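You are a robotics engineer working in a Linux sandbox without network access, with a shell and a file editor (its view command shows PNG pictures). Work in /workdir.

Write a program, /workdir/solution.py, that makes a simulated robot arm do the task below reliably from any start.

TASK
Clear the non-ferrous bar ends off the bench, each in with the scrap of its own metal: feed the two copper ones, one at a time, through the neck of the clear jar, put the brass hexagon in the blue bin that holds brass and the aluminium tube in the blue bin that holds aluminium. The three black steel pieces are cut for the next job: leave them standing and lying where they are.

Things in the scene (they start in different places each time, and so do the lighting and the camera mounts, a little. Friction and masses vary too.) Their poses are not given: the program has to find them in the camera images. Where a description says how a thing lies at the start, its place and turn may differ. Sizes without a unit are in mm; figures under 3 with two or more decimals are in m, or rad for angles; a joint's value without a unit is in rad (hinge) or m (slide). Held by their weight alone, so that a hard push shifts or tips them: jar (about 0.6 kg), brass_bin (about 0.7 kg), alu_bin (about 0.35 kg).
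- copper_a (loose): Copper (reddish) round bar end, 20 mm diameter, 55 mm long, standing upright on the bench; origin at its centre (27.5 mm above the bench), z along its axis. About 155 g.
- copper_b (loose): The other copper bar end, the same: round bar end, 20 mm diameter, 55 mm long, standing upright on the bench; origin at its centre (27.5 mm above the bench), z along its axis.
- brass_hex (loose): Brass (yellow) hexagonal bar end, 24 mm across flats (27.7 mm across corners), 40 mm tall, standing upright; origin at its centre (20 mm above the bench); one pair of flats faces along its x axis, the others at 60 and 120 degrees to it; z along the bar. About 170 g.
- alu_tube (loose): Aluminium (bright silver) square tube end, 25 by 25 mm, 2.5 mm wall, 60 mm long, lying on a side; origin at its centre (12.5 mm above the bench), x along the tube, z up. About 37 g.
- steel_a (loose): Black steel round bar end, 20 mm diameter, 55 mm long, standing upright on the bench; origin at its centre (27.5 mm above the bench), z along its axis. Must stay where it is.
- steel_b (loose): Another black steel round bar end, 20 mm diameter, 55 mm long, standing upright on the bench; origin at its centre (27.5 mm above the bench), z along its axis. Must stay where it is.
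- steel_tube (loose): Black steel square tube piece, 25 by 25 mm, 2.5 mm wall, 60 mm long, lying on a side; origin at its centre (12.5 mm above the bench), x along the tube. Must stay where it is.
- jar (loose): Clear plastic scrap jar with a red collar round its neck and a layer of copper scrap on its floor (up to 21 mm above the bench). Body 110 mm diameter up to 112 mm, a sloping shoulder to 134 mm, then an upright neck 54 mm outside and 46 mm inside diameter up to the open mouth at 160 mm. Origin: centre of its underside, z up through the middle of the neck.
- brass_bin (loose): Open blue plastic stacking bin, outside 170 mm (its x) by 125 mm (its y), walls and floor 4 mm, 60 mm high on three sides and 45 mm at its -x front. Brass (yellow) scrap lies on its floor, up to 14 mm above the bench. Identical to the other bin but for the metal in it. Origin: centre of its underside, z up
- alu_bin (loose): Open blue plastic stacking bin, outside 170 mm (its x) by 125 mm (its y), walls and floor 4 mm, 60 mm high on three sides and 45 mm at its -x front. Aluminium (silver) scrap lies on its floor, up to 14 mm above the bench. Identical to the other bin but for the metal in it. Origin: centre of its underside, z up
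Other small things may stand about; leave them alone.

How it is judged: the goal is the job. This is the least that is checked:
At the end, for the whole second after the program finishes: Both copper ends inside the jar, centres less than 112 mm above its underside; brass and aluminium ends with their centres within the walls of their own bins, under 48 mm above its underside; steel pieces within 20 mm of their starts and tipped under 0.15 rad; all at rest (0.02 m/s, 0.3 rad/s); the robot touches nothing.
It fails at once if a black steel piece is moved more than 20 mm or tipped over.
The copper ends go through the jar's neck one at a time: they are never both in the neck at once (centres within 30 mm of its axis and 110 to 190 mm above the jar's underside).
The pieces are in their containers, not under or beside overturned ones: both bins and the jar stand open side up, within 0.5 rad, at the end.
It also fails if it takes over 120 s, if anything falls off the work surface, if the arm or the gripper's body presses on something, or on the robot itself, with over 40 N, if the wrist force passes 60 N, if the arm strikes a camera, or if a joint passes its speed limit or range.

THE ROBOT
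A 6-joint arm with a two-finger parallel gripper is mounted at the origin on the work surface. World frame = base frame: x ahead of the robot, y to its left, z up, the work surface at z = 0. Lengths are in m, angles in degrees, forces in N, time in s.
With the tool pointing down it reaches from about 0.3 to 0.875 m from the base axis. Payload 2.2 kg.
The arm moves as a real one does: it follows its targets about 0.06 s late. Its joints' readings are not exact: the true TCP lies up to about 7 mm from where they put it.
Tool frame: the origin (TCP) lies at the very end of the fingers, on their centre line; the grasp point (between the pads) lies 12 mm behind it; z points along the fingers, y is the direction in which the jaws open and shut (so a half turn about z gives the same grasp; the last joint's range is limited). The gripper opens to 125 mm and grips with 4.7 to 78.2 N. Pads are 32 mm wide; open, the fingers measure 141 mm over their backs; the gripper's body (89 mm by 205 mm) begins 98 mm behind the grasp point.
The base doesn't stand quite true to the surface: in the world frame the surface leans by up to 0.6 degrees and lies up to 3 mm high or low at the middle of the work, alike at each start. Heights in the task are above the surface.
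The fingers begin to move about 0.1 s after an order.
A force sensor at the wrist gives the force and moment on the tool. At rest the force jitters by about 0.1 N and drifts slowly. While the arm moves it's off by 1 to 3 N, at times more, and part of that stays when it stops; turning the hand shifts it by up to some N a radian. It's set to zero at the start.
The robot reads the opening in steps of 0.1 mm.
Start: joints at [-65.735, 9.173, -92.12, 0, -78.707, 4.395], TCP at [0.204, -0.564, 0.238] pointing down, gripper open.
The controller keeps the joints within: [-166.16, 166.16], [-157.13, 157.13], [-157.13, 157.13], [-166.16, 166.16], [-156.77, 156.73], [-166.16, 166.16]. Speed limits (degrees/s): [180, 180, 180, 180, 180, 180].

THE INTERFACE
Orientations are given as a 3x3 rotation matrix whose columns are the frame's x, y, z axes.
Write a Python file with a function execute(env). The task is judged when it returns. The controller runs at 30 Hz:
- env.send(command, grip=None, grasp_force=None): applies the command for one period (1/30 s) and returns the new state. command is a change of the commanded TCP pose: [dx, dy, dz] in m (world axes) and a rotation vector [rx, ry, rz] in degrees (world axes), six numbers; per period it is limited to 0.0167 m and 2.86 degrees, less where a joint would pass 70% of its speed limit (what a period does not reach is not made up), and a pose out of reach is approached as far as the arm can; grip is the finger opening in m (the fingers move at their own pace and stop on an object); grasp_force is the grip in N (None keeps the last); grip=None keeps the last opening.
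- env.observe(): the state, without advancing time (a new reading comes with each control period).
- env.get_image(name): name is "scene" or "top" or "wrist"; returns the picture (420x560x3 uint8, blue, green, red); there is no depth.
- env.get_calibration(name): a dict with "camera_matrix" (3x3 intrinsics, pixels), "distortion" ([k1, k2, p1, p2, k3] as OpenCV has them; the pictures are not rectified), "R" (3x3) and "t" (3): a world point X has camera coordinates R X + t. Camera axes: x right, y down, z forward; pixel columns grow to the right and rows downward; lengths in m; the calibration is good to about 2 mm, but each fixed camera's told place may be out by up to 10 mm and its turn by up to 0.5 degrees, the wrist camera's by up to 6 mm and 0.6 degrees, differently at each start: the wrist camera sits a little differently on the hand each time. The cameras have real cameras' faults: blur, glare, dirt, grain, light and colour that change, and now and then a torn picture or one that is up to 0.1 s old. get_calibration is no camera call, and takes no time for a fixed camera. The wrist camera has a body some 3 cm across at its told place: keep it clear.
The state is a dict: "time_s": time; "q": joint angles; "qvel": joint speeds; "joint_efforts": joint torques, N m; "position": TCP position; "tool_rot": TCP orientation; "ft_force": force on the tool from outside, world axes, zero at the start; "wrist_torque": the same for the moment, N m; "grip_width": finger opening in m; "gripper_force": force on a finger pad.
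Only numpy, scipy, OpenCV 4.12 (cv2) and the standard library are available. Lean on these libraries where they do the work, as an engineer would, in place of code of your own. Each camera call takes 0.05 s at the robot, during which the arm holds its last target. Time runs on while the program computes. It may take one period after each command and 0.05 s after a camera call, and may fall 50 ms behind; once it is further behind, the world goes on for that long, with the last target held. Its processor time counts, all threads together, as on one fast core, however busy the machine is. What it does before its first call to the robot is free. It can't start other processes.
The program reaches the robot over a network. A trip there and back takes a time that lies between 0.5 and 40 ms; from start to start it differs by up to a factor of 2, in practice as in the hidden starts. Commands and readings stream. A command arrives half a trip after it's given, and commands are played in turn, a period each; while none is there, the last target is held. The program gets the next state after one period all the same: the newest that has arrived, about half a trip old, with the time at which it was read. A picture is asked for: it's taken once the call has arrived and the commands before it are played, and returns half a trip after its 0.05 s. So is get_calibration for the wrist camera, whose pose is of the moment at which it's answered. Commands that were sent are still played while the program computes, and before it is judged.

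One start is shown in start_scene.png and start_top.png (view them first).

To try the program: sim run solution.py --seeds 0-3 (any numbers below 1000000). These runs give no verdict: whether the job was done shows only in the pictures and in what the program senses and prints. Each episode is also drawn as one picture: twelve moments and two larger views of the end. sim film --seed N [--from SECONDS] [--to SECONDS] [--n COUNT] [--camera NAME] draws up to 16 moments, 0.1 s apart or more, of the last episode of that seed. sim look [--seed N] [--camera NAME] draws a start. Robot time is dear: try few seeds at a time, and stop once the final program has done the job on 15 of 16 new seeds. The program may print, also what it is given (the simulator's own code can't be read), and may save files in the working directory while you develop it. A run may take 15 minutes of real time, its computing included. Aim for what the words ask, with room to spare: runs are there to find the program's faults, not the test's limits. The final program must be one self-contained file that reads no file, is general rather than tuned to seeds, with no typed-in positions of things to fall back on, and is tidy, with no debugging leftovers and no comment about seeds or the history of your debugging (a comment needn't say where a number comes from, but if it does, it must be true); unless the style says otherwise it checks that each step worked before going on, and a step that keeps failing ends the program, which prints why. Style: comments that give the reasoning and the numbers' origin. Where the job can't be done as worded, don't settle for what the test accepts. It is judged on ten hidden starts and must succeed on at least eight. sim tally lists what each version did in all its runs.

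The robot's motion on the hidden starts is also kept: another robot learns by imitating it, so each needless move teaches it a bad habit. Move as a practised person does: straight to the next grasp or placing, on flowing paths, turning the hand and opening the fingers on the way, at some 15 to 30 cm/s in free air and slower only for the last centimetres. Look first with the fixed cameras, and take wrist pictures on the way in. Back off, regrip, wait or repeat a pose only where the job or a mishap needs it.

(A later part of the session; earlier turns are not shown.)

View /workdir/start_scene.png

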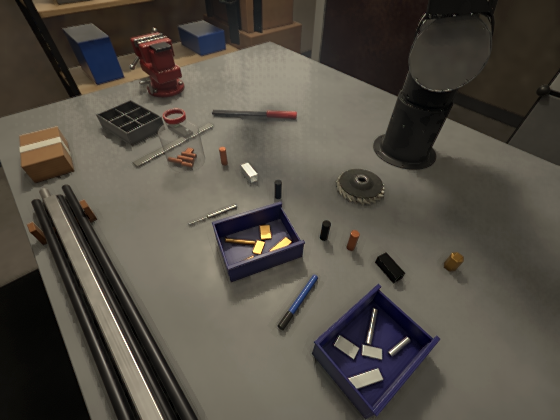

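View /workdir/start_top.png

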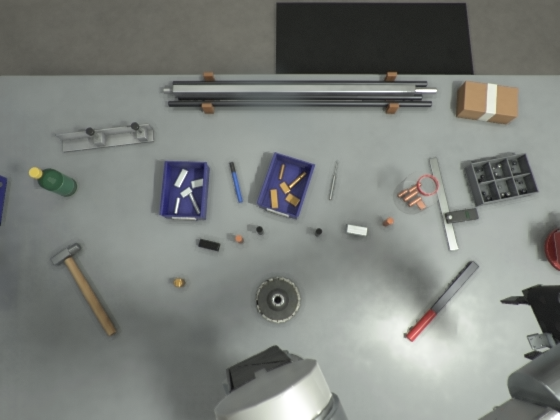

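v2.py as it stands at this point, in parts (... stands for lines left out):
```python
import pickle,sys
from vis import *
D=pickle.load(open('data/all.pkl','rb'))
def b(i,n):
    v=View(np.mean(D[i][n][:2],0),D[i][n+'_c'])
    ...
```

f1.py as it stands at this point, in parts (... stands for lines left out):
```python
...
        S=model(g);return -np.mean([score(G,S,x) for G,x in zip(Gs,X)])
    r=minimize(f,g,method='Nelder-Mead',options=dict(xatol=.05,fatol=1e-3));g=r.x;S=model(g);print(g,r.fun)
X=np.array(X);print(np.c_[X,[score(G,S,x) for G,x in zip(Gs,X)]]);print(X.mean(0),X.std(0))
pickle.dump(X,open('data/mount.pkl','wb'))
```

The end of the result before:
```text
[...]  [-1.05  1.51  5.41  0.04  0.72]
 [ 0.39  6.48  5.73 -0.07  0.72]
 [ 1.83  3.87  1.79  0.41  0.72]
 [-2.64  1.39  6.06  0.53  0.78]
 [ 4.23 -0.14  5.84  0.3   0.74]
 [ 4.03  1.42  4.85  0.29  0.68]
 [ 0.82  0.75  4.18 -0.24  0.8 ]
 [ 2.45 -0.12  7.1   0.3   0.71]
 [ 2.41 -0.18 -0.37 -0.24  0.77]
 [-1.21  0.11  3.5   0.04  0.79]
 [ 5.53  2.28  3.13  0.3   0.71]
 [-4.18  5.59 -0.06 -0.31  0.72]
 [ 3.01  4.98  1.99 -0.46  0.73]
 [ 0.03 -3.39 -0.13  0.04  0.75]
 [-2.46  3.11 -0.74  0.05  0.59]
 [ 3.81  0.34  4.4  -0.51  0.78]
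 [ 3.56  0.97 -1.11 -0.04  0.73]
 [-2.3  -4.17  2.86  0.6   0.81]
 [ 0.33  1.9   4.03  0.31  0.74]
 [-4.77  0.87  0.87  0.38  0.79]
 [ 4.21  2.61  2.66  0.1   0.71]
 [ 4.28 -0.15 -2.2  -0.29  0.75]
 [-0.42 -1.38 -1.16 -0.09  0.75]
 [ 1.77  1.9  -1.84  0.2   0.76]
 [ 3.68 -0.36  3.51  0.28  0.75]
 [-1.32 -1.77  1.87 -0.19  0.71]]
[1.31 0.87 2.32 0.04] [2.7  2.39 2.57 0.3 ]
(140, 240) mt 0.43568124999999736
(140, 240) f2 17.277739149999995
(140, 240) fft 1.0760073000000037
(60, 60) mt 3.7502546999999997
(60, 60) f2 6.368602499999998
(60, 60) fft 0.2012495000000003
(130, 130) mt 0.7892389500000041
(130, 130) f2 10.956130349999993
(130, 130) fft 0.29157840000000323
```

```bash
cd /workdir; cat > solution.py <<'E'
"""Sort the non-ferrous bar ends: copper into the jar, brass and aluminium into their bins.

The two fixed cameras give the layout to a centimetre or two. One wrist picture on the way down to
each piece, and to the jar's neck, brings that to a few millimetres. Everything is found the same way:
its known outline is slid over a rectified picture and scored on the colour edges under it.

Lengths are in metres and angles in radians. Sizes are the task's unless a comment says otherwise.
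"""
import itertools
from dataclasses import dataclass, replace

import cv2
import numpy as np
from scipy.interpolate import BSpline
from scipy.signal import fftconvolve
from scipy.spatial.transform import Rotation

cv2.setNumThreads(1)


class Mishap(Exception):
    """A step did not work."""


# ------------------------------------------------------------------ the things on the bench

def polygon(corners, radius, phase=0.0):
    angles = phase + np.arange(corners) * 2 * np.pi / corners
    return radius * np.c_[np.cos(angles), np.sin(angles)]


def rectangle(length, width):
    return np.array([[1, 1], [-1, 1], [-1, -1], [1, -1]]) * [length / 2, width / 2]


def turn(yaw):
    return np.array([[np.cos(yaw), -np.sin(yaw)], [np.sin(yaw), np.cos(yaw)]])


def fan(middle, half_degrees, step_degrees):
    return middle + np.radians(np.arange(-half_degrees, half_degrees + 1, step_degrees))


@dataclass(frozen=True, eq=False)
class Shape:
    """An upright prism, with a round hole right through if it has a bore."""
    plan: np.ndarray
    top: float
    bottom: float = 0.0
    bore: float = 0.0


ROUND = Shape(polygon(24, 0.010), 0.055)
HEXAGON = Shape(polygon(6, 0.01385, np.pi / 6), 0.040)
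TUBE = Shape(rectangle(0.060, 0.025), 0.025)
TUBE_FACE = replace(TUBE, bottom=TUBE.top)
BIN = Shape(rectangle(0.170, 0.125), 0.060)
COLLAR = Shape(polygon(32, 0.0295), 0.160, 0.150, bore=0.027)
JAR_PROFILE = ((0.055, 0.112), (0.043, 0.123), (0.031, 0.140), (0.031, 0.160))  # radius, height
SCRAP_TOP = 0.014  # in the bins

# The part of the bench that is searched: what lies ahead of the robot and within its reach.
REACH = (0.30, 0.875)
BENCH_CENTRE, BENCH_SPAN = np.array([0.55, 0.0]), np.array([0.30, 0.55])

# Colour cues: weights on the blue, green and red of a picture in which the bench is grey.
WARM, RED, BLUE = (-1, 0, 1), (0, -1, 1), (1, -0.5, -0.5)
BRIGHT, DARK = (0.25, 0.5, 0.25), (-0.25, -0.5, -0.25)
GREY = 128.0


@dataclass
class Find:
    """A shape as found in a picture. Its score is 1 for a sharp edge all round, about 0 on bare bench."""
    shape: Shape
    xy: np.ndarray
    yaw: float
    score: float
    weakest: float      # the score of the worst of its four sides
    tint: np.ndarray    # its colour, less that of a grey as bright

    @property
    def quality(self):
        return (self.score + self.weakest) / 2

    def distance(self, xy):
        """Distance in plan from points to the box round the shape; 0 inside."""
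        local = np.abs((xy - self.xy) @ turn(self.yaw))
        return np.linalg.norm(np.maximum(local - self.shape.plan.max(0), 0), axis=-1)

    def rim(self):
        """Points round the top edge, at most 12 mm apart."""
        corners = self.xy + self.shape.plan @ turn(self.yaw).T
        points = np.vstack([np.linspace(a, b, int(np.linalg.norm(b - a) / 0.012) + 1, endpoint=False)
                            for a, b in zip(corners, np.roll(corners, -1, axis=0))])
        return np.c_[points, np.full(len(points), self.shape.top)]


@dataclass(frozen=True, eq=False)
class Metal:
    name: str
    shape: Shape
    cue: tuple
    grips: tuple        # (direction of the jaws from the piece's x axis, width); none for a round piece
    grip_height: float  # of the fingertips above the bench


# Copper is held by its top 24 mm: the fingers are too wide for the neck, so the rest has to lead the way in.
COPPER = Metal("copper", ROUND, WARM, (), 0.031)
BRASS = Metal("brass", HEXAGON, WARM, tuple((k * np.pi / 3, 0.024) for k in range(3)), 0.016)
ALUMINIUM = Metal("aluminium", TUBE, BRIGHT, ((np.pi / 2, 0.025), (0.0, 0.060)), 0.008)


@dataclass(eq=False)
class Piece:
    metal: Metal
    place: Find
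    home: Find


# ------------------------------------------------------------------ finding an outline in a picture

@dataclass(frozen=True)
class Camera:
    K: np.ndarray
    distortion: np.ndarray
    R: np.ndarray
    t: np.ndarray

    @classmethod
    def told(cls, env, name):
        calibration = env.get_calibration(name)
        return cls(*(np.asarray(calibration[k], float) for k in ("camera_matrix", "distortion", "R", "t")))

    @property
    def eye(self):
        return -self.R.T @ self.t

    def pixels(self, points):
        uv, _ = cv2.projectPoints(points.reshape(-1, 3), cv2.Rodrigues(self.R)[0], self.t, self.K, self.distortion)
        return uv.reshape(*points.shape[:-1], 2)

    def rims(self, shape, xy, yaw):
        """The shape's top and bottom edges as they fall on the plane of its top, relative to xy."""
        top = shape.plan @ turn(yaw).T
        shrink = (self.eye[2] - shape.top) / (self.eye[2] - shape.bottom)
        return top, top * shrink + (self.eye[:2] - xy) * (1 - shrink)


class View:
    """A picture and its camera. The bench fills most of any picture, so it sets the white balance."""

    def __init__(self, picture, camera, hidden=None):
        self.camera = camera
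        rows, cols = picture.shape[:2]
        bench = np.median(picture[rows // 8:rows * 3 // 4:6, cols // 6:cols * 5 // 6:6], axis=(0, 1))
        balanced = cv2.transform(np.float32(picture), np.diag(GREY / np.maximum(bench, 8)))
        seen = np.ones((rows, cols), np.float32) if hidden is None else np.float32(hidden == 0)
        self.picture = cv2.merge([balanced, seen])

    def rectified(self, corner, size, step, z):
        """The picture laid on the plane at height z (columns along x, rows along y), and where it is valid."""
        camera = self.camera
        plane = np.c_[camera.R[:, :2] * step, camera.R @ [*corner, z] + camera.t]
        maps = cv2.initUndistortRectifyMap(camera.K, camera.distortion, np.linalg.inv(plane), np.eye(3),
                                           tuple(int(n) for n in size), cv2.CV_32FC1)
        patch = cv2.remap(self.picture, *maps, cv2.INTER_LINEAR)
        return patch[..., :3], patch[..., 3] > 0.99


def level(patch, cue):
    return patch @ np.float32(cue)


def gradient(image, blur):
    """The gradient as a complex number."""
    image = cv2.GaussianBlur(image, (0, 0), blur)
    return (cv2.Sobel(image, cv2.CV_32F, 1, 0) + 1j * cv2.Sobel(image, cv2.CV_32F, 0, 1)) / 8


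def edges(image, seen, pixel):
    """The gradient, scaled to unit length wherever it stands clear of the grain, so that a faint edge
    under glare counts nearly as much as a strong one. `pixel` is a camera pixel's size in this image."""
    blur = max(0.7, 0.6 * pixel)
    slope = gradient(image, blur)
    seen = cv2.erode(np.uint8(seen), np.ones((2 * int(2 * blur) + 1,) * 2, np.uint8)) > 0
    grain = np.percentile(np.abs(slope[seen]), 30) if seen.any() else 0.0
    knee = float(np.clip(4 * grain, 1.5 / pixel, 5 / pixel))
    return slope * seen / np.hypot(np.abs(slope), knee)


def silhouette(camera, shape, xy, yaw, corner, size, step):
    """The shape as the camera would see it, drawn three times finer and shrunk for smooth edges."""
    mask = np.zeros(3 * size[::-1], np.uint8)

    def fill(points, value):
        cells = ((points - corner) / step + 0.5) * 3 - 0.5
        cv2.fillConvexPoly(mask, cv2.convexHull(np.int32(np.round(cells * 16))), value, shift=4)

    fill(np.vstack(camera.rims(shape, xy, yaw)), 255)
    if shape.bore:
        ends = camera.rims(replace(shape, plan=polygon(32, shape.bore)), xy, 0.0)
        area, hole = cv2.intersectConvexConvex(*(np.float32(1000 * end) for end in ends))
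        if area > 0:
            fill(hole[:, 0] / 1000, 0)
    return np.float32(cv2.resize(mask, None, fx=1 / 3, fy=1 / 3, interpolation=cv2.INTER_AREA)) / 255


def vertex(before, peak, after):
    """Where the parabola through three neighbouring scores has its top."""
    bend = before - 2 * peak + after
    return float(np.clip((before - after) / (2 * bend), -0.5, 0.5)) if bend < 0 else 0.0


class Search:
    """Scores a shape's outline at each of `yaws` and at every place within `span` of `xy`."""

    def __init__(self, view, shape, cue, xy, span, step, yaws=(0.0,), either_way=False):
        camera = view.camera
        self.shape, self.step, self.yaws = shape, step, yaws
        rims = np.vstack([rim for yaw in yaws for rim in camera.rims(shape, xy, yaw)])
        corner = rims.min(0) - 0.008
        size = np.ceil((rims.max(0) + 0.008 - corner) / step).astype(int) + 1
        slack = np.ceil(np.broadcast_to(span, 2) / step).astype(int)
        self.origin = xy - slack * step
        self.patch, self.seen = view.rectified(self.origin + corner, size + 2 * slack, step, shape.top)
        pixel = np.linalg.norm(camera.eye - [*xy, shape.top]) / camera.K[0, 0] / step
        self.edges = edges(level(self.patch, cue), self.seen, pixel)
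        self.masks = [silhouette(camera, shape, xy, yaw, corner, size, step) for yaw in yaws]
        self.normals = np.array([gradient(mask, 0.6) for mask in self.masks])
        self.templates = self.normals / np.abs(self.normals).sum(axis=(1, 2), keepdims=True)
        if either_way:  # doubling the angles makes light-on-dark and dark-on-light edges alike
            self.edges, self.templates = (v * v / (np.abs(v) + 1e-9) for v in (self.edges, self.templates))
        self.scores = fftconvolve(self.edges[None], self.templates[:, ::-1, ::-1].conj(), "valid", axes=(1, 2)).real

    def best(self):
        return self.read(*np.unravel_index(self.scores.argmax(), self.scores.shape))

    def several(self, count, allowed):
        """The best places, at least 30 mm apart, among those that `allowed` accepts."""
        cells = peaks(self.scores.max(0), self.origin, self.step, 0.03, allowed, count)
        return [self.read(self.scores[:, row, col].argmax(), row, col) for col, row in cells]

    def read(self, k, row, col):
        scores = self.scores
        turns, rows, cols = scores.shape
        dx = vertex(*scores[k, row, col - 1:col + 2]) if 0 < col < cols - 1 else 0.0
        dy = vertex(*scores[k, row - 1:row + 2, col]) if 0 < row < rows - 1 else 0.0
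        yaw = self.yaws[k]
        if 0 < k < turns - 1:
            near = scores[k - 1:k + 2, max(row - 1, 0):row + 2, max(col - 1, 0):col + 2]
            yaw += vertex(*near.max(axis=(1, 2))) * (self.yaws[1] - self.yaws[0])

        mask, template = self.masks[k], self.templates[k]
        window = np.s_[row:row + mask.shape[0], col:col + mask.shape[1]]
        side = np.round((np.angle(self.normals[k]) - yaw) / (np.pi / 2)).astype(int).ravel() % 4
        support = np.bincount(side, (self.edges[window] * template.conj()).real.ravel(), 4)
        sides = support / np.bincount(side, np.abs(template).ravel(), 4)

        inside, outside = (np.median(self.patch[window][part], axis=0) + 1 for part in (mask > 0.5, mask == 0))
        return Find(self.shape, self.origin + np.array([col + dx, row + dy]) * self.step, float(yaw),
                    float(scores[k, row, col]), float(sides.min()), inside - outside * inside.mean() / outside.mean())


def peaks(response, corner, step, apart, allowed, count):
    """Column and row of the highest local maxima of a map of the bench, at allowed places."""
    window = np.ones((2 * int(apart / step) + 1,) * 2, np.uint8)
    rows, cols = np.nonzero((response == cv2.dilate(response, window)) & (response > 0.01))
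    cells = np.c_[cols, rows][np.argsort(-response[rows, cols])]
    return cells[allowed(corner + cells * step)][:count]


# ------------------------------------------------------------------ the layout, from the fixed cameras

def in_reach(xy):
    radius = np.linalg.norm(xy, axis=-1)
    return (radius > REACH[0]) & (radius < REACH[1])


def bench_map(view, cue, step, z):
    corner = BENCH_CENTRE - BENCH_SPAN
    patch, seen = view.rectified(corner, 2 * BENCH_SPAN / step, step, z)
    patch[~seen] = GREY
    return level(patch, cue), corner


def find_jar(top):
    """The jar is all but invisible; its red collar is not."""
    ring = replace(COLLAR, bottom=COLLAR.top, bore=0.025)
    for rough in Search(top, ring, RED, BENCH_CENTRE, BENCH_SPAN, 0.004).several(1, in_reach):
        jar = Search(top, COLLAR, RED, rough.xy, 0.01, 0.002).best()
        if jar.score > 0.3:
            return jar
    raise Mishap("the jar's collar is not to be seen")


def find_bins(top):
    """The brass bin and the aluminium bin; the one with the yellower scrap is for brass."""
    step = 0.005
    blue, corner = bench_map(top, BLUE, step, 0.05)
    blue = cv2.GaussianBlur(np.maximum(blue, 0), (0, 0), 0.05 / step)
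    bins = []
    for cell in peaks(blue, corner, step, 0.06, in_reach, 3):
        rough = Search(top, BIN, BLUE, corner + cell * step, 0.04, 0.008, fan(0, 90, 15)).best()
        bins.append(Search(top, BIN, BLUE, rough.xy, 0.012, 0.004, fan(rough.yaw, 12, 4)).best())
    bins = sorted(bins, key=lambda found: -found.score)[:2]
    if len(bins) < 2 or bins[1].score < 0.4:
        raise Mishap("the two bins are not to be seen")

    def yellowness(found):
        floor, _ = top.rectified(found.xy - 0.045, (30, 30), 0.003, SCRAP_TOP)
        return np.percentile(level(floor, WARM), 90)

    return sorted(bins, key=yellowness, reverse=True)


def align(scene, landmarks):
    """Turns the scene camera so that it sees the containers where the top camera does."""
    camera, expected, seen = scene.camera, [], []
    for thing, cue in landmarks:
        found = Search(scene, thing.shape, cue, thing.xy, 0.045, 0.004, [thing.yaw]).best()
        if found.score > 0.35:
            expected.append([*thing.xy, thing.shape.top] - camera.eye)
            seen.append([*found.xy, thing.shape.top] - camera.eye)
    if len(seen) > 1:
        R = camera.R @ Rotation.align_vectors(seen, expected)[0].as_matrix()
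        scene.camera = replace(camera, R=R, t=-R @ camera.eye)


def spots(view, cue, allowed, count):
    """Places where something a bar end's size stands out from all that lies 30 mm round it. Taking the
    lesser of the maps at two heights undoes the slant at which the camera sees a standing piece."""
    step = 0.004
    (low, corner), (high, _) = (bench_map(view, cue, step, z) for z in (0.010, 0.035))
    strength = cv2.GaussianBlur(np.minimum(low, high), (0, 0), 1.0)
    ring = cv2.circle(np.zeros((17, 17), np.uint8), (8, 8), 8, 1)
    surround = (cv2.dilate(strength, ring) + cv2.blur(strength, (15, 15))) / 2
    return corner + step * peaks(strength - surround, corner, step, 0.02, allowed, count)


def find_standing(top, scene, cue, allowed, count):
    """Standing bar ends, best first. Dirt or glare can hide one from either camera, so both propose
    places and both vote. The top camera gives the position unless it sees the piece badly."""
    places = []
    for xy in np.vstack([spots(view, cue, allowed, count + 1) for view in (top, scene)]):
        if all(np.linalg.norm(xy - other) > 0.02 for other in places):
            places.append(xy)
    pairs = [[Search(view, ROUND, cue, xy, 0.016, 0.002).best() for view in (top, scene)] for xy in places]
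    kept, finds = [], []
    for above, aside in sorted(pairs, key=lambda pair: -pair[0].quality - pair[1].quality):
        if all(min(np.linalg.norm(above.xy - a.xy), np.linalg.norm(aside.xy - b.xy)) > 0.015 for a, b in kept):
            kept.append((above, aside))
            finds.append(replace(above if above.quality > aside.quality - 0.25 else aside,
                                 score=(above.score + aside.score) / 2, weakest=max(above.weakest, aside.weakest),
                                 tint=above.tint + aside.tint))
    return [found for found in finds if found.quality > 0.55][:count]


def find_tubes(top, cue, allowed):
    """Tube-shaped things, best first. Long tools match on three sides at most, so the weakest side counts."""
    rough = Search(top, TUBE_FACE, cue, BENCH_CENTRE, BENCH_SPAN, 0.005, fan(0, 80, 20)).several(5, allowed)
    finds = [Search(top, TUBE_FACE, cue, r.xy, 0.008, 0.002, fan(r.yaw, 14, 7)).best() for r in rough]
    return sorted(finds, key=lambda found: -found.quality)


def hue(found):
    """About 25 degrees for copper and 60 for brass, as measured in pictures of them."""
    blue, green, red = found.tint
    return np.degrees(np.arctan2(green - blue, red - green))


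class Layout:
    """Where things are, in the top camera's idea of the world."""

    def __init__(self, env, wanted):
        top, scene = (View(np.mean([env.get_image(name) for _ in range(shots)], axis=0), Camera.told(env, name))
                      for name, shots in (("top", 2), ("scene", 1)))
        self.jar, self.bins = find_jar(top), find_bins(top)
        align(scene, [(self.jar, RED)] + [(found, BLUE) for found in self.bins])
        self.pieces, self.steel = [], []

        warm = find_standing(top, scene, WARM, self.vacant, len(wanted) - wanted.count(ALUMINIUM))
        warm.sort(key=hue)
        if BRASS in wanted and warm and hue(warm[-1]) > 40:
            self.pieces.append(Piece(BRASS, replace(warm.pop(), shape=HEXAGON), self.bins[0]))
        self.pieces += [Piece(COPPER, found, self.jar) for found in warm[:wanted.count(COPPER)]]
        if ALUMINIUM in wanted:
            self.pieces += [Piece(ALUMINIUM, found, self.bins[1])
                            for found in find_tubes(top, BRIGHT, self.vacant)[:1] if found.quality > 0.4]
        if len(self.pieces) < len(wanted):
            raise Mishap(f"looked for {[m.name for m in wanted]}, found {[p.metal.name for p in self.pieces]}")

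        # Dark tools can pass for steel. They are to be avoided too, so one more of each kind is kept.
        tubes = find_tubes(top, DARK, self.vacant)
        tubes.sort(key=lambda t: -t.quality - Search(scene, TUBE, DARK, t.xy, 0.016, 0.002, [t.yaw]).best().quality)
        self.steel += tubes[:2]
        self.steel += find_standing(top, scene, DARK, self.vacant, 3)

    def vacant(self, xy):
        """Whether places are in reach and not taken by anything found so far."""
        free = in_reach(xy) & (np.linalg.norm(xy - self.jar.xy, axis=-1) > JAR_PROFILE[0][0] + 0.008)
        for thing in self.bins + self.steel + [piece.place for piece in self.pieces]:
            free &= thing.distance(xy) > 0.012
        return free

    def obstacles(self, but):
        """Points on the upper edges of everything but one piece."""
        things = self.bins + self.steel + [piece.place for piece in self.pieces if piece is not but]
        jar = [np.c_[self.jar.xy + polygon(20, radius), np.full(20, z)] for radius, z in JAR_PROFILE]
        return np.vstack([thing.rim() for thing in things] + jar)

    def shift(self, offset):
        """The top camera's error is much the same for neighbours: one wrist sighting corrects them all."""
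        for thing in [self.jar] + self.bins + self.steel + [piece.place for piece in self.pieces]:
            thing.xy = thing.xy + offset


# ------------------------------------------------------------------ the hand and its paths
# A pose is (x, y, z, yaw, lean): the hand points down with its x axis (the camera's side) at `yaw`,
# and leans about the line of the jaws.

PAD_HALF_WIDTH, FINGER_THICKNESS, FINGER_LENGTH = 0.016, 0.008, 0.110
FULL_OPENING = 0.125
SLACK = 0.028           # the jaws open this much wider than the piece
MARGIN = 0.015          # room wanted between the hand and anything else
CRUISE_HEIGHT = 0.085   # of the lowest point carried: well over the bins and the standing pieces
TURN_LIMIT = np.radians(135)  # of the hand from pointing away from the base; the last joint stops at 166


def rotations(poses):
    poses = np.atleast_2d(poses)
    return Rotation.from_euler("ZYX", np.c_[poses[:, 3:5], np.full(len(poses), np.pi)])


def clearance(poses, opening, points, load=None):
    """For each pose, the distance from the hand (and its load, a box) to the nearest of the points."""
    jaw = opening / 2
    boxes = [((-PAD_HALF_WIDTH, -jaw - FINGER_THICKNESS, -FINGER_LENGTH), (PAD_HALF_WIDTH, jaw + FINGER_THICKNESS, 0)),
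             ((-0.0445, -0.1025, -0.4), (0.0445, 0.1025, -FINGER_LENGTH)),  # the gripper's body
             ((0.0, -0.04, -0.4), (0.105, 0.02, -0.18))]                    # the wrist camera at its told place
    local = (points - poses[:, None, :3]) @ rotations(poses).as_matrix()
    gaps = []
    for low, high in boxes + ([load] if load else []):
        outside = np.maximum(low - local, local - high)
        gaps.append(np.linalg.norm(np.maximum(outside, 0), axis=-1) + np.minimum(outside.max(-1), 0))
    return np.min(gaps, axis=(0, 2))


def choose(poses, openings, penalties, points, yaw_now, load=None):
    """Index of the pose that best trades room, on the way down as well, against turning the hand."""
    points = points[np.linalg.norm(points[:, :2] - poses[0, :2], axis=1) < 0.2]
    room = np.full(len(poses), MARGIN + 0.005)
    for opening in np.unique(openings) if len(points) else ():
        these = openings == opening
        for rise in 0.0, 0.04:
            room[these] = np.minimum(room[these], clearance(poses[these] + [0, 0, rise, 0, 0], opening, points, load))
    # A millimetre of room is worth 0.2 rad of turning, so room decides wherever it is short.
    cost = np.abs(poses[:, 3] - yaw_now) + penalties - 200 * room
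    cost[np.abs(poses[:, 3] - np.arctan2(poses[:, 1], poses[:, 0])) > TURN_LIMIT] = np.inf
    return int(cost.argmin())


@dataclass
class Grasp:
    pose: np.ndarray
    width: float

    @property
    def opening(self):
        return self.width + SLACK

    def load(self, piece):
        """The box that the piece fills in the hand's frame."""
        half = piece.metal.shape.plan.max() + self.pose[2] * abs(np.sin(self.pose[4]))
        return (-half, -self.width / 2, 0.0), (half, self.width / 2, self.pose[2])


def plan_grasp(piece, points, yaw_now, yaw_known=True):
    """The tube leaves the hand little choice of yaw, so beside the jar, which is taller than the fingers
    are long, the hand may have to take it by its ends or lean away. Both cost extra."""
    metal, place = piece.metal, piece.place
    if metal.grips and yaw_known:
        grips = [(place.yaw + jaws + np.pi / 2 + k * np.pi, width) for jaws, width in metal.grips for k in range(-4, 3)]
    else:
        width = metal.grips[0][1] if metal.grips else 2 * metal.shape.plan.max()
        grips = [(yaw, width) for yaw in fan(yaw_now, 120, 15)]
    leans = fan(0, 24, 12) if metal is ALUMINIUM else [0.0]
    poses = np.array([[*place.xy, metal.grip_height + PAD_HALF_WIDTH * abs(np.sin(lean)), yaw, lean]
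                      for yaw, _ in grips for lean in leans])
    widths = np.repeat([width for _, width in grips], len(leans))
    best = choose(poses, widths + SLACK, 4 * np.abs(poses[:, 4]) + 1.8 * (widths > widths.min()), points, yaw_now)
    return Grasp(poses[best], widths[best])


def plan_release(piece, grasp, points):
    """In the jar the fingertips stop 10 mm over the mouth, with the copper's end 21 mm down the neck.
    In a bin the piece stops 2 mm over the highest scrap."""
    z = COLLAR.top + 0.010 if piece.metal is COPPER else grasp.pose[2] + SCRAP_TOP + 0.002
    poses = np.array([[*piece.home.xy, z, yaw, grasp.pose[4]] for yaw in fan(grasp.pose[3], 90, 15)])
    return poses[choose(poses, np.full(len(poses), grasp.opening), 0.0, points, grasp.pose[3])]


def raised(pose, z):
    return np.array([pose[0], pose[1], z, pose[3], pose[4]])


def spline(controls, samples=160):
    knots = np.r_[0, 0, 0, np.linspace(0, 1, len(controls) - 2), 1, 1, 1]
    return BSpline(knots, np.array(controls), 3)(np.linspace(0, 1, samples))


def arch(start, end, points, opening, load=None):
    """The lowest smooth path with room to spare that leaves `start` upwards and comes down on `end`.
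    The hand turns on the level part."""
    distance = max(np.linalg.norm(end[:2] - start[:2]), 1e-6)
    share = min(0.07 / distance, 1 / 3)
    cruise = CRUISE_HEIGHT + (load[1][2] if load else 0.0)
    # From well above everything there is no need to rise first.
    first = start[2] if start[2] > COLLAR.top + 0.06 else max(start[2] + 0.035, cruise)
    last = max(end[2] + 0.025, cruise)

    def controls(z0, z1):
        a, b = raised(start, z0), raised(end, z1)
        level_part = np.array([a + (b - a) * u for u in (share, 0.5, 1 - share)])
        radius = np.linalg.norm(level_part[:, :2], axis=1, keepdims=True)
        level_part[:, :2] *= np.maximum(1, (REACH[0] + 0.06) / radius)  # bow round the base
        return [start, (start + a) / 2, a, *level_part, b, (b + end) / 2, end]

    best_shortfall, best = np.inf, None
    lifts = sorted(itertools.product(np.arange(0, 0.18, 0.035), repeat=2), key=lambda pair: sum(pair) + max(pair) / 9)
    for lift0, lift1 in lifts:
        path = spline(controls(first + lift0, last + lift1), 50)
        room = clearance(path, opening, points, load)
        # Either end may lie closer to something than the margin; there the room only has to grow.
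        wanted = np.minimum.reduce([np.full(len(path), MARGIN)] + [
            room[i] - 0.002 + 0.1 * np.linalg.norm(path[:, :3] - path[i, :3], axis=1) for i in (0, -1)])
        shortfall = (wanted - room).max()
        if shortfall < best_shortfall:
            best_shortfall, best = shortfall, (first + lift0, last + lift1)
        if shortfall <= 0:
            break
    return spline(controls(*best))


def descent(start, end, lined_up):
    """Straight down from `start`, sliding over to be right above `end` by the height `lined_up`."""
    over = raised(end, lined_up)
    drop = (start[2] - lined_up) / 4
    return spline([start, raised(start, start[2] - drop), raised(end, lined_up + 2 * drop), over, (over + end) / 2, end])


PERIOD = 1 / 30
SPEED, ACCELERATION = 0.28, 0.9
LEVER = 0.21  # counts turning as travel, which holds it to 76 degrees/s; the controller allows 86


def timed(path, speed, first=0.0, last=0.0):
    """One pose a period along a path, from speed `first` to speed `last`, easing off in the bends."""
    scaled = path * [1, 1, 1, LEVER, LEVER]
    along = np.r_[0, np.cumsum(np.linalg.norm(np.diff(scaled, axis=0), axis=1) + 1e-9)]
    s = np.linspace(0, along[-1], max(int(along[-1] / 0.002), 8))
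    poses = np.column_stack([np.interp(s, along, column) for column in path.T])
    ds = s[1]
    bend = np.linalg.norm(np.gradient(np.gradient(poses[:, :3], ds, axis=0), ds, axis=0), axis=1)
    squared = np.minimum(speed ** 2, 1.5 * ACCELERATION / np.maximum(bend, 1e-6))
    squared[0], squared[-1] = first ** 2, last ** 2
    ramp = 2 * ACCELERATION * s
    squared = np.minimum.accumulate(squared - ramp) + ramp
    squared = np.minimum.accumulate((squared + ramp)[::-1])[::-1] - ramp
    v = np.sqrt(np.maximum(squared, 0))
    t = np.r_[0, np.cumsum(2 * ds / (v[1:] + v[:-1]))]
    ticks = np.linspace(0, t[-1], int(np.ceil(t[-1] / PERIOD)) + 1)[1:]
    return np.column_stack([np.interp(ticks, t, column) for column in poses.T])


# ------------------------------------------------------------------ the robot

GRIP_FORCE = 25.0   # some fifteen times the weight of the heaviest piece
BUMP_FORCE = 9.0    # three times the force sensor's usual error in motion
LOOK_SPEED = 0.11   # a picture 0.1 s old then misplaces a piece by about 3 mm


class Arm:
    def __init__(self, env):
        self.env = env
        self.state = env.observe()
        R = np.asarray(self.state["tool_rot"])
        self.pose = np.array([*self.state["position"], np.arctan2(R[1, 0], R[0, 0]), 0.0])
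        self.speed = 0.0
        self.holding = None  # the width of what is in the hand
        self.camera = self.calibrate()

    def calibrate(self):
        """The wrist camera in the hand's frame. Its told place is up to 6 mm out, so it is shifted until
        the outline of the open fingertips fits the picture. The outline was measured in such pictures."""
        told = Camera.told(self.env, "wrist")
        camera = replace(told, R=told.R @ self.state["tool_rot"], t=told.R @ self.state["position"] + told.t)
        view = View(self.env.get_image("wrist"), camera)
        slope = gradient(level(view.picture[..., :3], BRIGHT), 1.3)
        slope /= np.hypot(np.abs(slope), 12)

        corners = np.array([[0.016, 0.0078, -0.047], [0.015, 0.0072, -0.002], [0.015, 0, -0.002],
                            [-0.015, 0, -0.002], [-0.016, 0, -0.047]]) + [0, FULL_OPENING / 2, 0]
        finger = np.vstack([np.linspace(a, b, n, endpoint=False)
                            for a, b, n in zip(corners, corners[1:], (12, 3, 12, 12))])
        outline = np.array([finger, finger[::-1] * [1, -1, 1]])
        uv = camera.pixels(outline) @ [1, 1j]
        outward = 1j * np.sign(np.gradient(uv, axis=1))
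        per_metre = np.array([camera.pixels(outline - 1e-3 * axis) @ [1, 1j] - uv for axis in np.eye(3)]) / 1e-3
        across, along = np.arange(-9, 9.1, 0.75) / 1000, np.arange(-6, 6.1, 2) / 1000
        shifts = np.array(list(itertools.product(across, across, along)))
        moved = uv + np.tensordot(shifts, per_metre, 1)
        found = slope[np.round(moved.imag).astype(int), np.round(moved.real).astype(int)]
        scores = (found * outward.conj()).real.mean(axis=(1, 2))
        if scores.max() < 0.3:
            return camera
        return replace(camera, t=camera.t - camera.R @ shifts[scores.argmax()])

    def step(self, pose, grip=None):
        spin = (rotations(pose) * rotations(self.pose).inv()).as_rotvec(degrees=True)[0]
        self.state = self.env.send([*(pose[:3] - self.pose[:3]), *spin], grip, GRIP_FORCE)
        self.pose = pose

    def follow(self, path, speed=SPEED, last=0.0, grip=None):
        """Runs along a path, stopping short if the hand meets something or loses its load."""
        resting = np.array(self.state["ft_force"])
        for pose in timed(path, speed, self.speed, last):
            self.step(pose, grip)
            self.speed = 0.0
            force = self.state["ft_force"] - resting
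            if force[2] > BUMP_FORCE and pose[2] > path[-1, 2] or np.linalg.norm(force) > 2.5 * BUMP_FORCE:
                self.step(raised(pose, pose[2] + 0.006))
                raise Mishap(f"the hand met something ({np.linalg.norm(force):.0f} N)")
            if self.holding and self.state["grip_width"] < self.holding - 0.005:
                self.holding = None
                raise Mishap("the piece slipped out of the hand")
            resting += 0.1 * force  # follows the sensor's slow errors
        self.speed = last

    def rise(self, z, grip=None):
        if z > self.pose[2] + 0.001:
            for pose in timed(np.array([self.pose, raised(self.pose, z)]), 0.2):
                self.step(pose, grip)

    def wait_for(self, condition, seconds, grip=None):
        for _ in range(int(seconds / PERIOD)):
            self.step(self.pose, grip)
            if condition(self.state):
                return True
        return False

    def look(self):
        """A wrist picture, placed midway between the readings before and after it, with the hand masked."""
        before = self.state
        picture = self.env.get_image("wrist")
        self.state = self.env.observe()
        position = (before["position"] + self.state["position"]) / 2
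        R = self.camera.R @ np.transpose(self.state["tool_rot"])
        jaw = self.state["grip_width"] / 2
        hidden = np.zeros(picture.shape[:2], np.uint8)
        boxes = [((-0.017, 0.017), (side * jaw, side * (jaw + FINGER_THICKNESS + 0.001)), (0.001, -FINGER_LENGTH))
                 for side in (1, -1)]
        for box in boxes:
            corners = self.camera.pixels(np.array(list(itertools.product(*box))))
            cv2.fillConvexPoly(hidden, cv2.convexHull(np.int32(corners)), 1)
        return View(picture, replace(self.camera, R=R, t=self.camera.t - R @ position), hidden)


# ------------------------------------------------------------------ the job

def sight_piece(view, piece):
    metal, place = piece.metal, piece.place
    if metal is ALUMINIUM:
        found = Search(view, TUBE_FACE, BRIGHT, place.xy, 0.03, 0.001, fan(place.yaw, 8, 4), either_way=True).best()
    else:
        found = Search(view, metal.shape, WARM, place.xy, 0.03, 0.001, fan(0, 35, 10) if metal.grips else [0.0]).best()
    return found if found.score > 0.45 else None


def sight_jar(view, jar):
    found = Search(view, COLLAR, RED, jar.xy, 0.03, 0.001).best()
    return found if found.score > 0.3 else None


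def sight(arm, finder, thing, name):
    """One picture in passing is the rule; if it is torn or blurred, up to two more at rest."""
    for _ in range(3):
        found = finder(arm.look(), thing)
        if found:
            return found
        arm.speed = 0.0
    raise Mishap(f"the wrist camera does not see the {name}")


def pick(arm, layout, piece):
    metal = piece.metal
    # The hexagon is too small in the fixed cameras for its flats to show; the wrist picture tells them.
    grasp = plan_grasp(piece, layout.obstacles(piece), arm.pose[3], yaw_known=metal is not BRASS)
    lookout = raised(grasp.pose, metal.shape.top + 0.06)
    arm.follow(arch(arm.pose, lookout, layout.obstacles(piece), grasp.opening), last=LOOK_SPEED, grip=grasp.opening)

    found = sight(arm, sight_piece, piece, metal.name)
    layout.shift(found.xy - piece.place.xy)
    piece.place = found
    grasp = plan_grasp(piece, layout.obstacles(piece), arm.pose[3])
    arm.follow(descent(arm.pose, grasp.pose, metal.shape.top + 0.008), 0.16, grip=grasp.opening)

    arm.step(arm.pose, 0.0)
    release = plan_release(piece, grasp, layout.obstacles(piece))
    lookout = raised(release, piece.home.shape.top + grasp.pose[2] + 0.03)
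    route = arch(arm.pose, lookout, layout.obstacles(piece), grasp.width, grasp.load(piece))
    arm.wait_for(lambda state: state["gripper_force"] > GRIP_FORCE / 2, 1.5)
    width = arm.state["grip_width"]
    if not grasp.width - 0.002 < width < grasp.width + 0.0045:
        raise Mishap(f"the fingers closed to {1000 * width:.1f} mm on the {metal.name}")
    arm.holding = width
    return grasp, release, route


def place(arm, layout, piece, grasp, release, route):
    if piece.metal is COPPER:
        arm.follow(route, last=LOOK_SPEED)
        found = sight(arm, sight_jar, layout.jar, "jar's collar")
        layout.shift(found.xy - layout.jar.xy)
        release[:2] = found.xy
        arm.follow(descent(arm.pose, release, COLLAR.top + grasp.pose[2] + 0.006), LOOK_SPEED)
    else:
        arm.follow(route, last=0.16)
        arm.follow(np.array([arm.pose, release]), 0.16)
    arm.holding = None
    if not arm.wait_for(lambda state: state["grip_width"] > grasp.width + 0.012, 1.5, grasp.opening):
        raise Mishap("the fingers do not open")
    layout.pieces.remove(piece)


def next_piece(pieces, xy):
    """The first of the shortest round. Copper goes last only if it must: it may roll in the jar for a while."""
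    def length(order):
        stops = [xy] + [stop.xy for piece in order for stop in (piece.place, piece.home)]
        return np.linalg.norm(np.diff(stops, axis=0), axis=1).sum() + 10 * (order[-1].metal is COPPER)

    return min(itertools.permutations(pieces), key=length)[0]


def execute(env):
    arm = Arm(env)
    layout = Layout(env, [COPPER, COPPER, BRASS, ALUMINIUM])
    while layout.pieces:
        piece = next_piece(layout.pieces, arm.pose[:2])
        place(arm, layout, piece, *pick(arm, layout, piece))
        print(f"{arm.state['time_s']:.1f} s: {piece.metal.name} put away")
    arm.rise(arm.pose[2] + 0.08)
E
cat > dev.py <<'E'
import pickle, time, types, sys, numpy as np, traceback
S=types.ModuleType('sol'); sys.modules['sol']=S
exec(compile(open('solution.py').read(),'solution.py','exec'),S.__dict__)
np.set_printoptions(precision=1,suppress=True,linewidth=160)
class Rec:
    def __init__(s,env): s.e=env; s.log=[]; s.pics=[]; s.cal={}; s.looks=[]
    def send(s,c,g=None,f=None):
        st=s.e.send(c,g,f); s.log.append((np.array(c),g,st)); return st
    def observe(s): return s.e.observe()
    def get_image(s,n):
        a=s.e.observe(); im=s.e.get_image(n); s.pics.append((n,im,a,s.e.observe())); return im
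    def get_calibration(s,n):
        s.cal[n]=s.e.get_calibration(n); return s.cal[n]
def execute(env, body=None):
    r=Rec(env)
    def wrap(name):
        f=getattr(S,name)
        def g(view,thing,*a):
            t=time.process_time(); o=f(view,thing,*a); t=time.process_time()-t
            p=thing.place if hasattr(thing,'place') else thing
            nm=thing.metal.name if hasattr(thing,'metal') else name
            r.looks.append((nm,len(r.pics)-1,view.camera.R,view.camera.t,p.xy.copy(),p.yaw,None if o is None else (o.xy.copy(),o.yaw)))
            print('  ',nm,p.xy*1000,'%.0fms'%(t*1000),None if o is None else 'd=%s yaw %.0f (%.0f) s%.2f w%.2f hue %.0f'%((o.xy-p.xy)*1000,np.degrees(o.yaw),np.degrees(p.yaw),o.score,o.weakest,S.hue(o)))
            return o
        setattr(S,name,g)
    wrap('sight_piece');wrap('sight_jar')
    try: (body or S.execute)(r)
    except Exception: print(traceback.format_exc())
    k=int(abs(r.cal['top']['t'][0])*1e7); print('log',k)
    pickle.dump(dict(log=r.log,pics=r.pics,cal=r.cal,looks=r.looks),open('data/run_%d.pkl'%k,'wb'))
E
cat > off.py <<'E'
import pickle,time,sys,numpy as np,cv2
import solution as S
np.set_printoptions(precision=1,suppress=True,linewidth=200)
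D=pickle.load(open('data/all.pkl','rb'));M=pickle.load(open('data/mount.pkl','rb'))
class Env:
    def __init__(s,d): s.d=d;s.k=0
    def observe(s): return s.d['s2']
    def get_image(s,n): s.k+=1; return s.d[n][s.k%3]
    def get_calibration(s,n): return s.d[n+'_c']
if __name__=='__main__':
  tiles=[]
  for i,d in enumerate(D):
    e=Env(d);t=time.process_time();a=S.Arm(e);t1=time.process_time();L=S.Layout(e,[S.COPPER,S.COPPER,S.BRASS,S.ALUMINIUM]);t2=time.process_time()
    out=[]
    for p in L.pieces:
        g=S.plan_grasp(p,L.obstacles(p),-1.2); out.append('%s %.0f/%.0f/%.0f r%.0f'%(p.metal.name[:2],np.degrees(g.pose[3]),np.degrees(g.pose[4]),g.width*1000,1000*S.clearance(g.pose[None],g.opening,L.obstacles(p))[0]))
    print(i,(a.camera.eye-[.0778,-.0117,-.205])*1000-M[i,:3],'%.2f %.2f'%(t1-t,t2-t1),out)
    im=cv2.resize(d['top'][0],None,fx=1.5,fy=1.5);c=S.Camera.told(e,'top')
    for f,col in [(p.place,{'c':(0,0,255),'b':(0,255,255),'a':(0,255,0)}[p.metal.name[0]]) for p in L.pieces]+[(f,(255,0,255)) for f in L.steel]+[(L.jar,(255,255,0)),(L.bins[0],(0,255,255)),(L.bins[1],(0,255,0))]:
        cv2.polylines(im,[np.int32((c.pixels(f.rim())*1.5+.25)*8)],True,col,1,cv2.LINE_AA,3)
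    tiles.append(im[160:450,150:740])
  for k in range(0,len(tiles),21):
    T=(tiles[k:k+21]+[tiles[0]*0]*21)[:21]
    cv2.imwrite(f'pics/o{k}.png',np.vstack([np.hstack(T[j:j+3]) for j in range(0,21,3)]))
E
python3 off.py
```

```text
0 [-0.2 -0.2 -1.4] 0.68 0.44 ['br -90/0/24 r23', 'co -69/0/20 r56', 'co -69/0/20 r36', 'al -136/0/25 r59']
1 [ 0.6 -0.5 -2.9] 0.17 0.58 ['br -90/0/24 r33', 'co -69/0/20 r20', 'co -69/0/20 r27', 'al -54/0/25 r21']
2 [ 0.2 -0.1 -2.3] 0.18 0.59 ['br -90/0/24 r50', 'co -54/0/20 r22', 'co -9/0/20 r20', 'al -93/0/25 r50']
3 [ 0.2  0.5 -0.9] 0.10 0.69 ['br -90/0/24 r59', 'co -69/0/20 r43', 'co -69/0/20 r6', 'al -123/24/25 r25']
4 [ 0.3  0.2 -2.1] 0.09 0.67 ['br -90/0/24 r75', 'co -69/0/20 r29', 'co -69/0/20 r65', 'al -65/0/25 r46']
5 [-0.3 -0.  -1.6] 0.15 0.64 ['br -90/0/24 r45', 'co -69/0/20 r29', 'co -69/0/20 r29', 'al -107/0/25 r57']
6 [-0.2  0.  -1.6] 0.19 0.47 ['br -90/0/24 r87', 'co -69/0/20 r22', 'co -69/0/20 r71', 'al -54/0/25 r25']
7 [ 0.4  0.1 -1.6] 0.08 0.51 ['br -90/0/24 r110', 'co -69/0/20 r6', 'co -69/0/20 r36', 'al -32/0/25 r60']
8 [ 0.4  0.3 -1.3] 0.07 0.52 ['br -30/0/24 r37', 'co -69/0/20 r26', 'co -69/0/20 r21', 'al -42/0/60 r-3']
9 [-0.   0.6 -1.1] 0.15 0.45 ['br -150/0/24 r19', 'co -84/0/20 r24', 'co -69/0/20 r30', 'al 44/-12/25 r22']
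10 [-0.3 -0.4 -2.7] 0.15 0.43 ['br -30/0/24 r18', 'co -69/0/20 r37', 'co -54/0/20 r23', 'al -118/24/25 r-0']
11 [-0.2  0.1 -2.1] 0.07 0.60 ['br -90/0/24 r40', 'co -69/0/20 r35', 'co -69/0/20 r78', 'al 60/0/25 r30']
12 [ 0.1 -0.4 -2.8] 0.09 0.61 ['br -90/0/24 r35', 'co -69/0/20 r53', 'co -84/0/20 r-3', 'al -88/0/25 r59']
13 [-0.2  0.3 -0.7] 0.12 0.59 ['br -90/0/24 r26', 'co -69/0/20 r6', 'co -69/0/20 r53', 'al 5/0/25 r50']
14 [ 0.3 -0.1 -1.4] 0.17 0.42 ['br -90/0/24 r41', 'co -114/0/20 r6', 'co -69/0/20 r23', 'al -74/0/25 r52']
15 [ 0.3  0.2 -1.7] 0.06 0.53 ['br -30/0/24 r16', 'co -69/0/20 r64', 'co -69/0/20 r46', 'al -15/0/25 r65']
16 [ 0.4 -0.1 -1.8] 0.08 0.52 ['br -90/0/24 r37', 'co -69/0/20 r34', 'co -69/0/20 r74', 'al -65/0/25 r29']
17 [ 0.3  0.1 -2.1] 0.06 0.57 ['br -90/0/24 r43', 'co -69/0/20 r6', 'co -69/0/20 r20', 'al -136/0/25 r53']
18 [ 0.2  0.1 -1.9] 0.06 0.52 ['br -30/0/24 r-2', 'co -69/0/20 r24', 'co -69/0/20 r45', 'al -25/0/25 r47']
19 [ 0.4  0.  -2.9] 0.08 0.69 ['br -90/0/24 r54', 'co -39/0/20 r22', 'co -69/0/20 r-6', 'al -64/0/25 r48']
20 [-0.1 -0.  -2.2] 0.09 0.58 ['br -90/0/24 r24', 'co -69/0/20 r80', 'co -69/0/20 r83', 'al -111/0/25 r14']
21 [-0.2  0.1 -1.1] 0.06 0.51 ['br -90/0/24 r14', 'co -69/0/20 r33', 'co -69/0/20 r23', 'al -111/0/25 r56']
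22 [-0.2  0.1 -1.7] 0.09 0.49 ['br -90/0/24 r43', 'co -69/0/20 r36', 'co -69/0/20 r47', 'al -1/0/25 r47']
23 [-0.3 -0.2 -1.5] 0.24 0.39 ['br -90/0/24 r44', 'co -69/0/20 r45', 'co -9/0/20 r-6', 'al -61/0/25 r50']
24 [-0.3 -0.1 -1.1] 0.06 0.55 ['br -90/0/24 r30', 'co -69/0/20 r32', 'co -69/0/20 r69', 'al -56/0/25 r45']
25 [ 0.4 -0.4 -2. ] 0.05 0.65 ['br -90/0/24 r40', 'co -69/0/20 r80', 'co -99/0/20 r-5', 'al -88/0/25 r40']
26 [-0.  -0.5 -2. ] 0.16 0.43 ['br -30/0/24 r24', 'co -69/0/20 r6', 'co -24/0/20 r18', 'al -22/0/25 r14']
27 [-0.1  0.3 -1.9] 0.15 0.44 ['br -30/0/24 r-5', 'co -69/0/20 r108', 'co 6/0/20 r19', 'al -24/0/25 r58']
28 [ 0.2 -0.2 -1.3] 0.06 0.60 ['br -90/0/24 r-9', 'co -84/0/20 r20', 'co -69/0/20 r70', 'al 4/0/25 r20']
29 [-0.1 -0.4 -2.4] 0.07 0.50 ['br -30/0/24 r28', 'co -69/0/20 r28', 'co -69/0/20 r29', 'al -27/0/25 r-13']
30 [ 0.1 -0.3 -2.9] 0.20 0.40 ['br -30/0/24 r37', 'co -69/0/20 r82', 'co -69/0/20 r55', 'al -87/0/25 r38']
31 [ 0.   0.4 -0.9] 0.13 0.46 ['br -90/0/24 r67', 'co -69/0/20 r64', 'co -69/0/20 r23', 'al -107/0/25 r10']
32 [ 0.4  0.3 -2. ] 0.07 0.53 ['br -90/0/24 r49', 'co -69/0/20 r32', 'co -69/0/20 r21', 'al -40/0/25 r50']
33 [ 0.2 -0.1 -2.9] 0.07 0.51 ['br -90/0/24 r63', 'co -69/0/20 r52', 'co -69/0/20 r21', 'al -2/0/25 r36']
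34 [ 0.3  0.4 -2.7] 0.18 0.41 ['br -90/0/24 r73', 'co -69/0/20 r6', 'co -54/0/20 r33', 'al -55/0/25 r48']
35 [ 0.2  0.1 -1.8] 0.11 0.45 ['br -30/0/24 r26', 'co -9/0/20 r19', 'co -69/0/20 r97', 'al 24/0/25 r3']
36 [ 0.4 -0.2 -2.9] 0.07 0.51 ['br -90/0/24 r19', 'co -84/0/20 r19', 'co -69/0/20 r6', 'al -78/0/25 r62']
37 [ 0.4  0.3 -2.2] 0.06 0.49 ['br -90/0/24 r67', 'co -69/0/20 r68', 'co -84/0/20 r11', 'al 46/0/25 r25']
38 [ 0.   0.3 -1.5] 0.07 0.48 ['br -90/0/24 r29', 'co -69/0/20 r61', 'co -69/0/20 r18', 'al 5/0/25 r44']
39 [-0.2  0.2 -1.9] 0.17 0.40 ['br -90/0/24 r75', 'co -69/0/20 r27', 'co -69/0/20 r32', 'al 19/0/25 r48']
```

View /workdir/pics/o0.png

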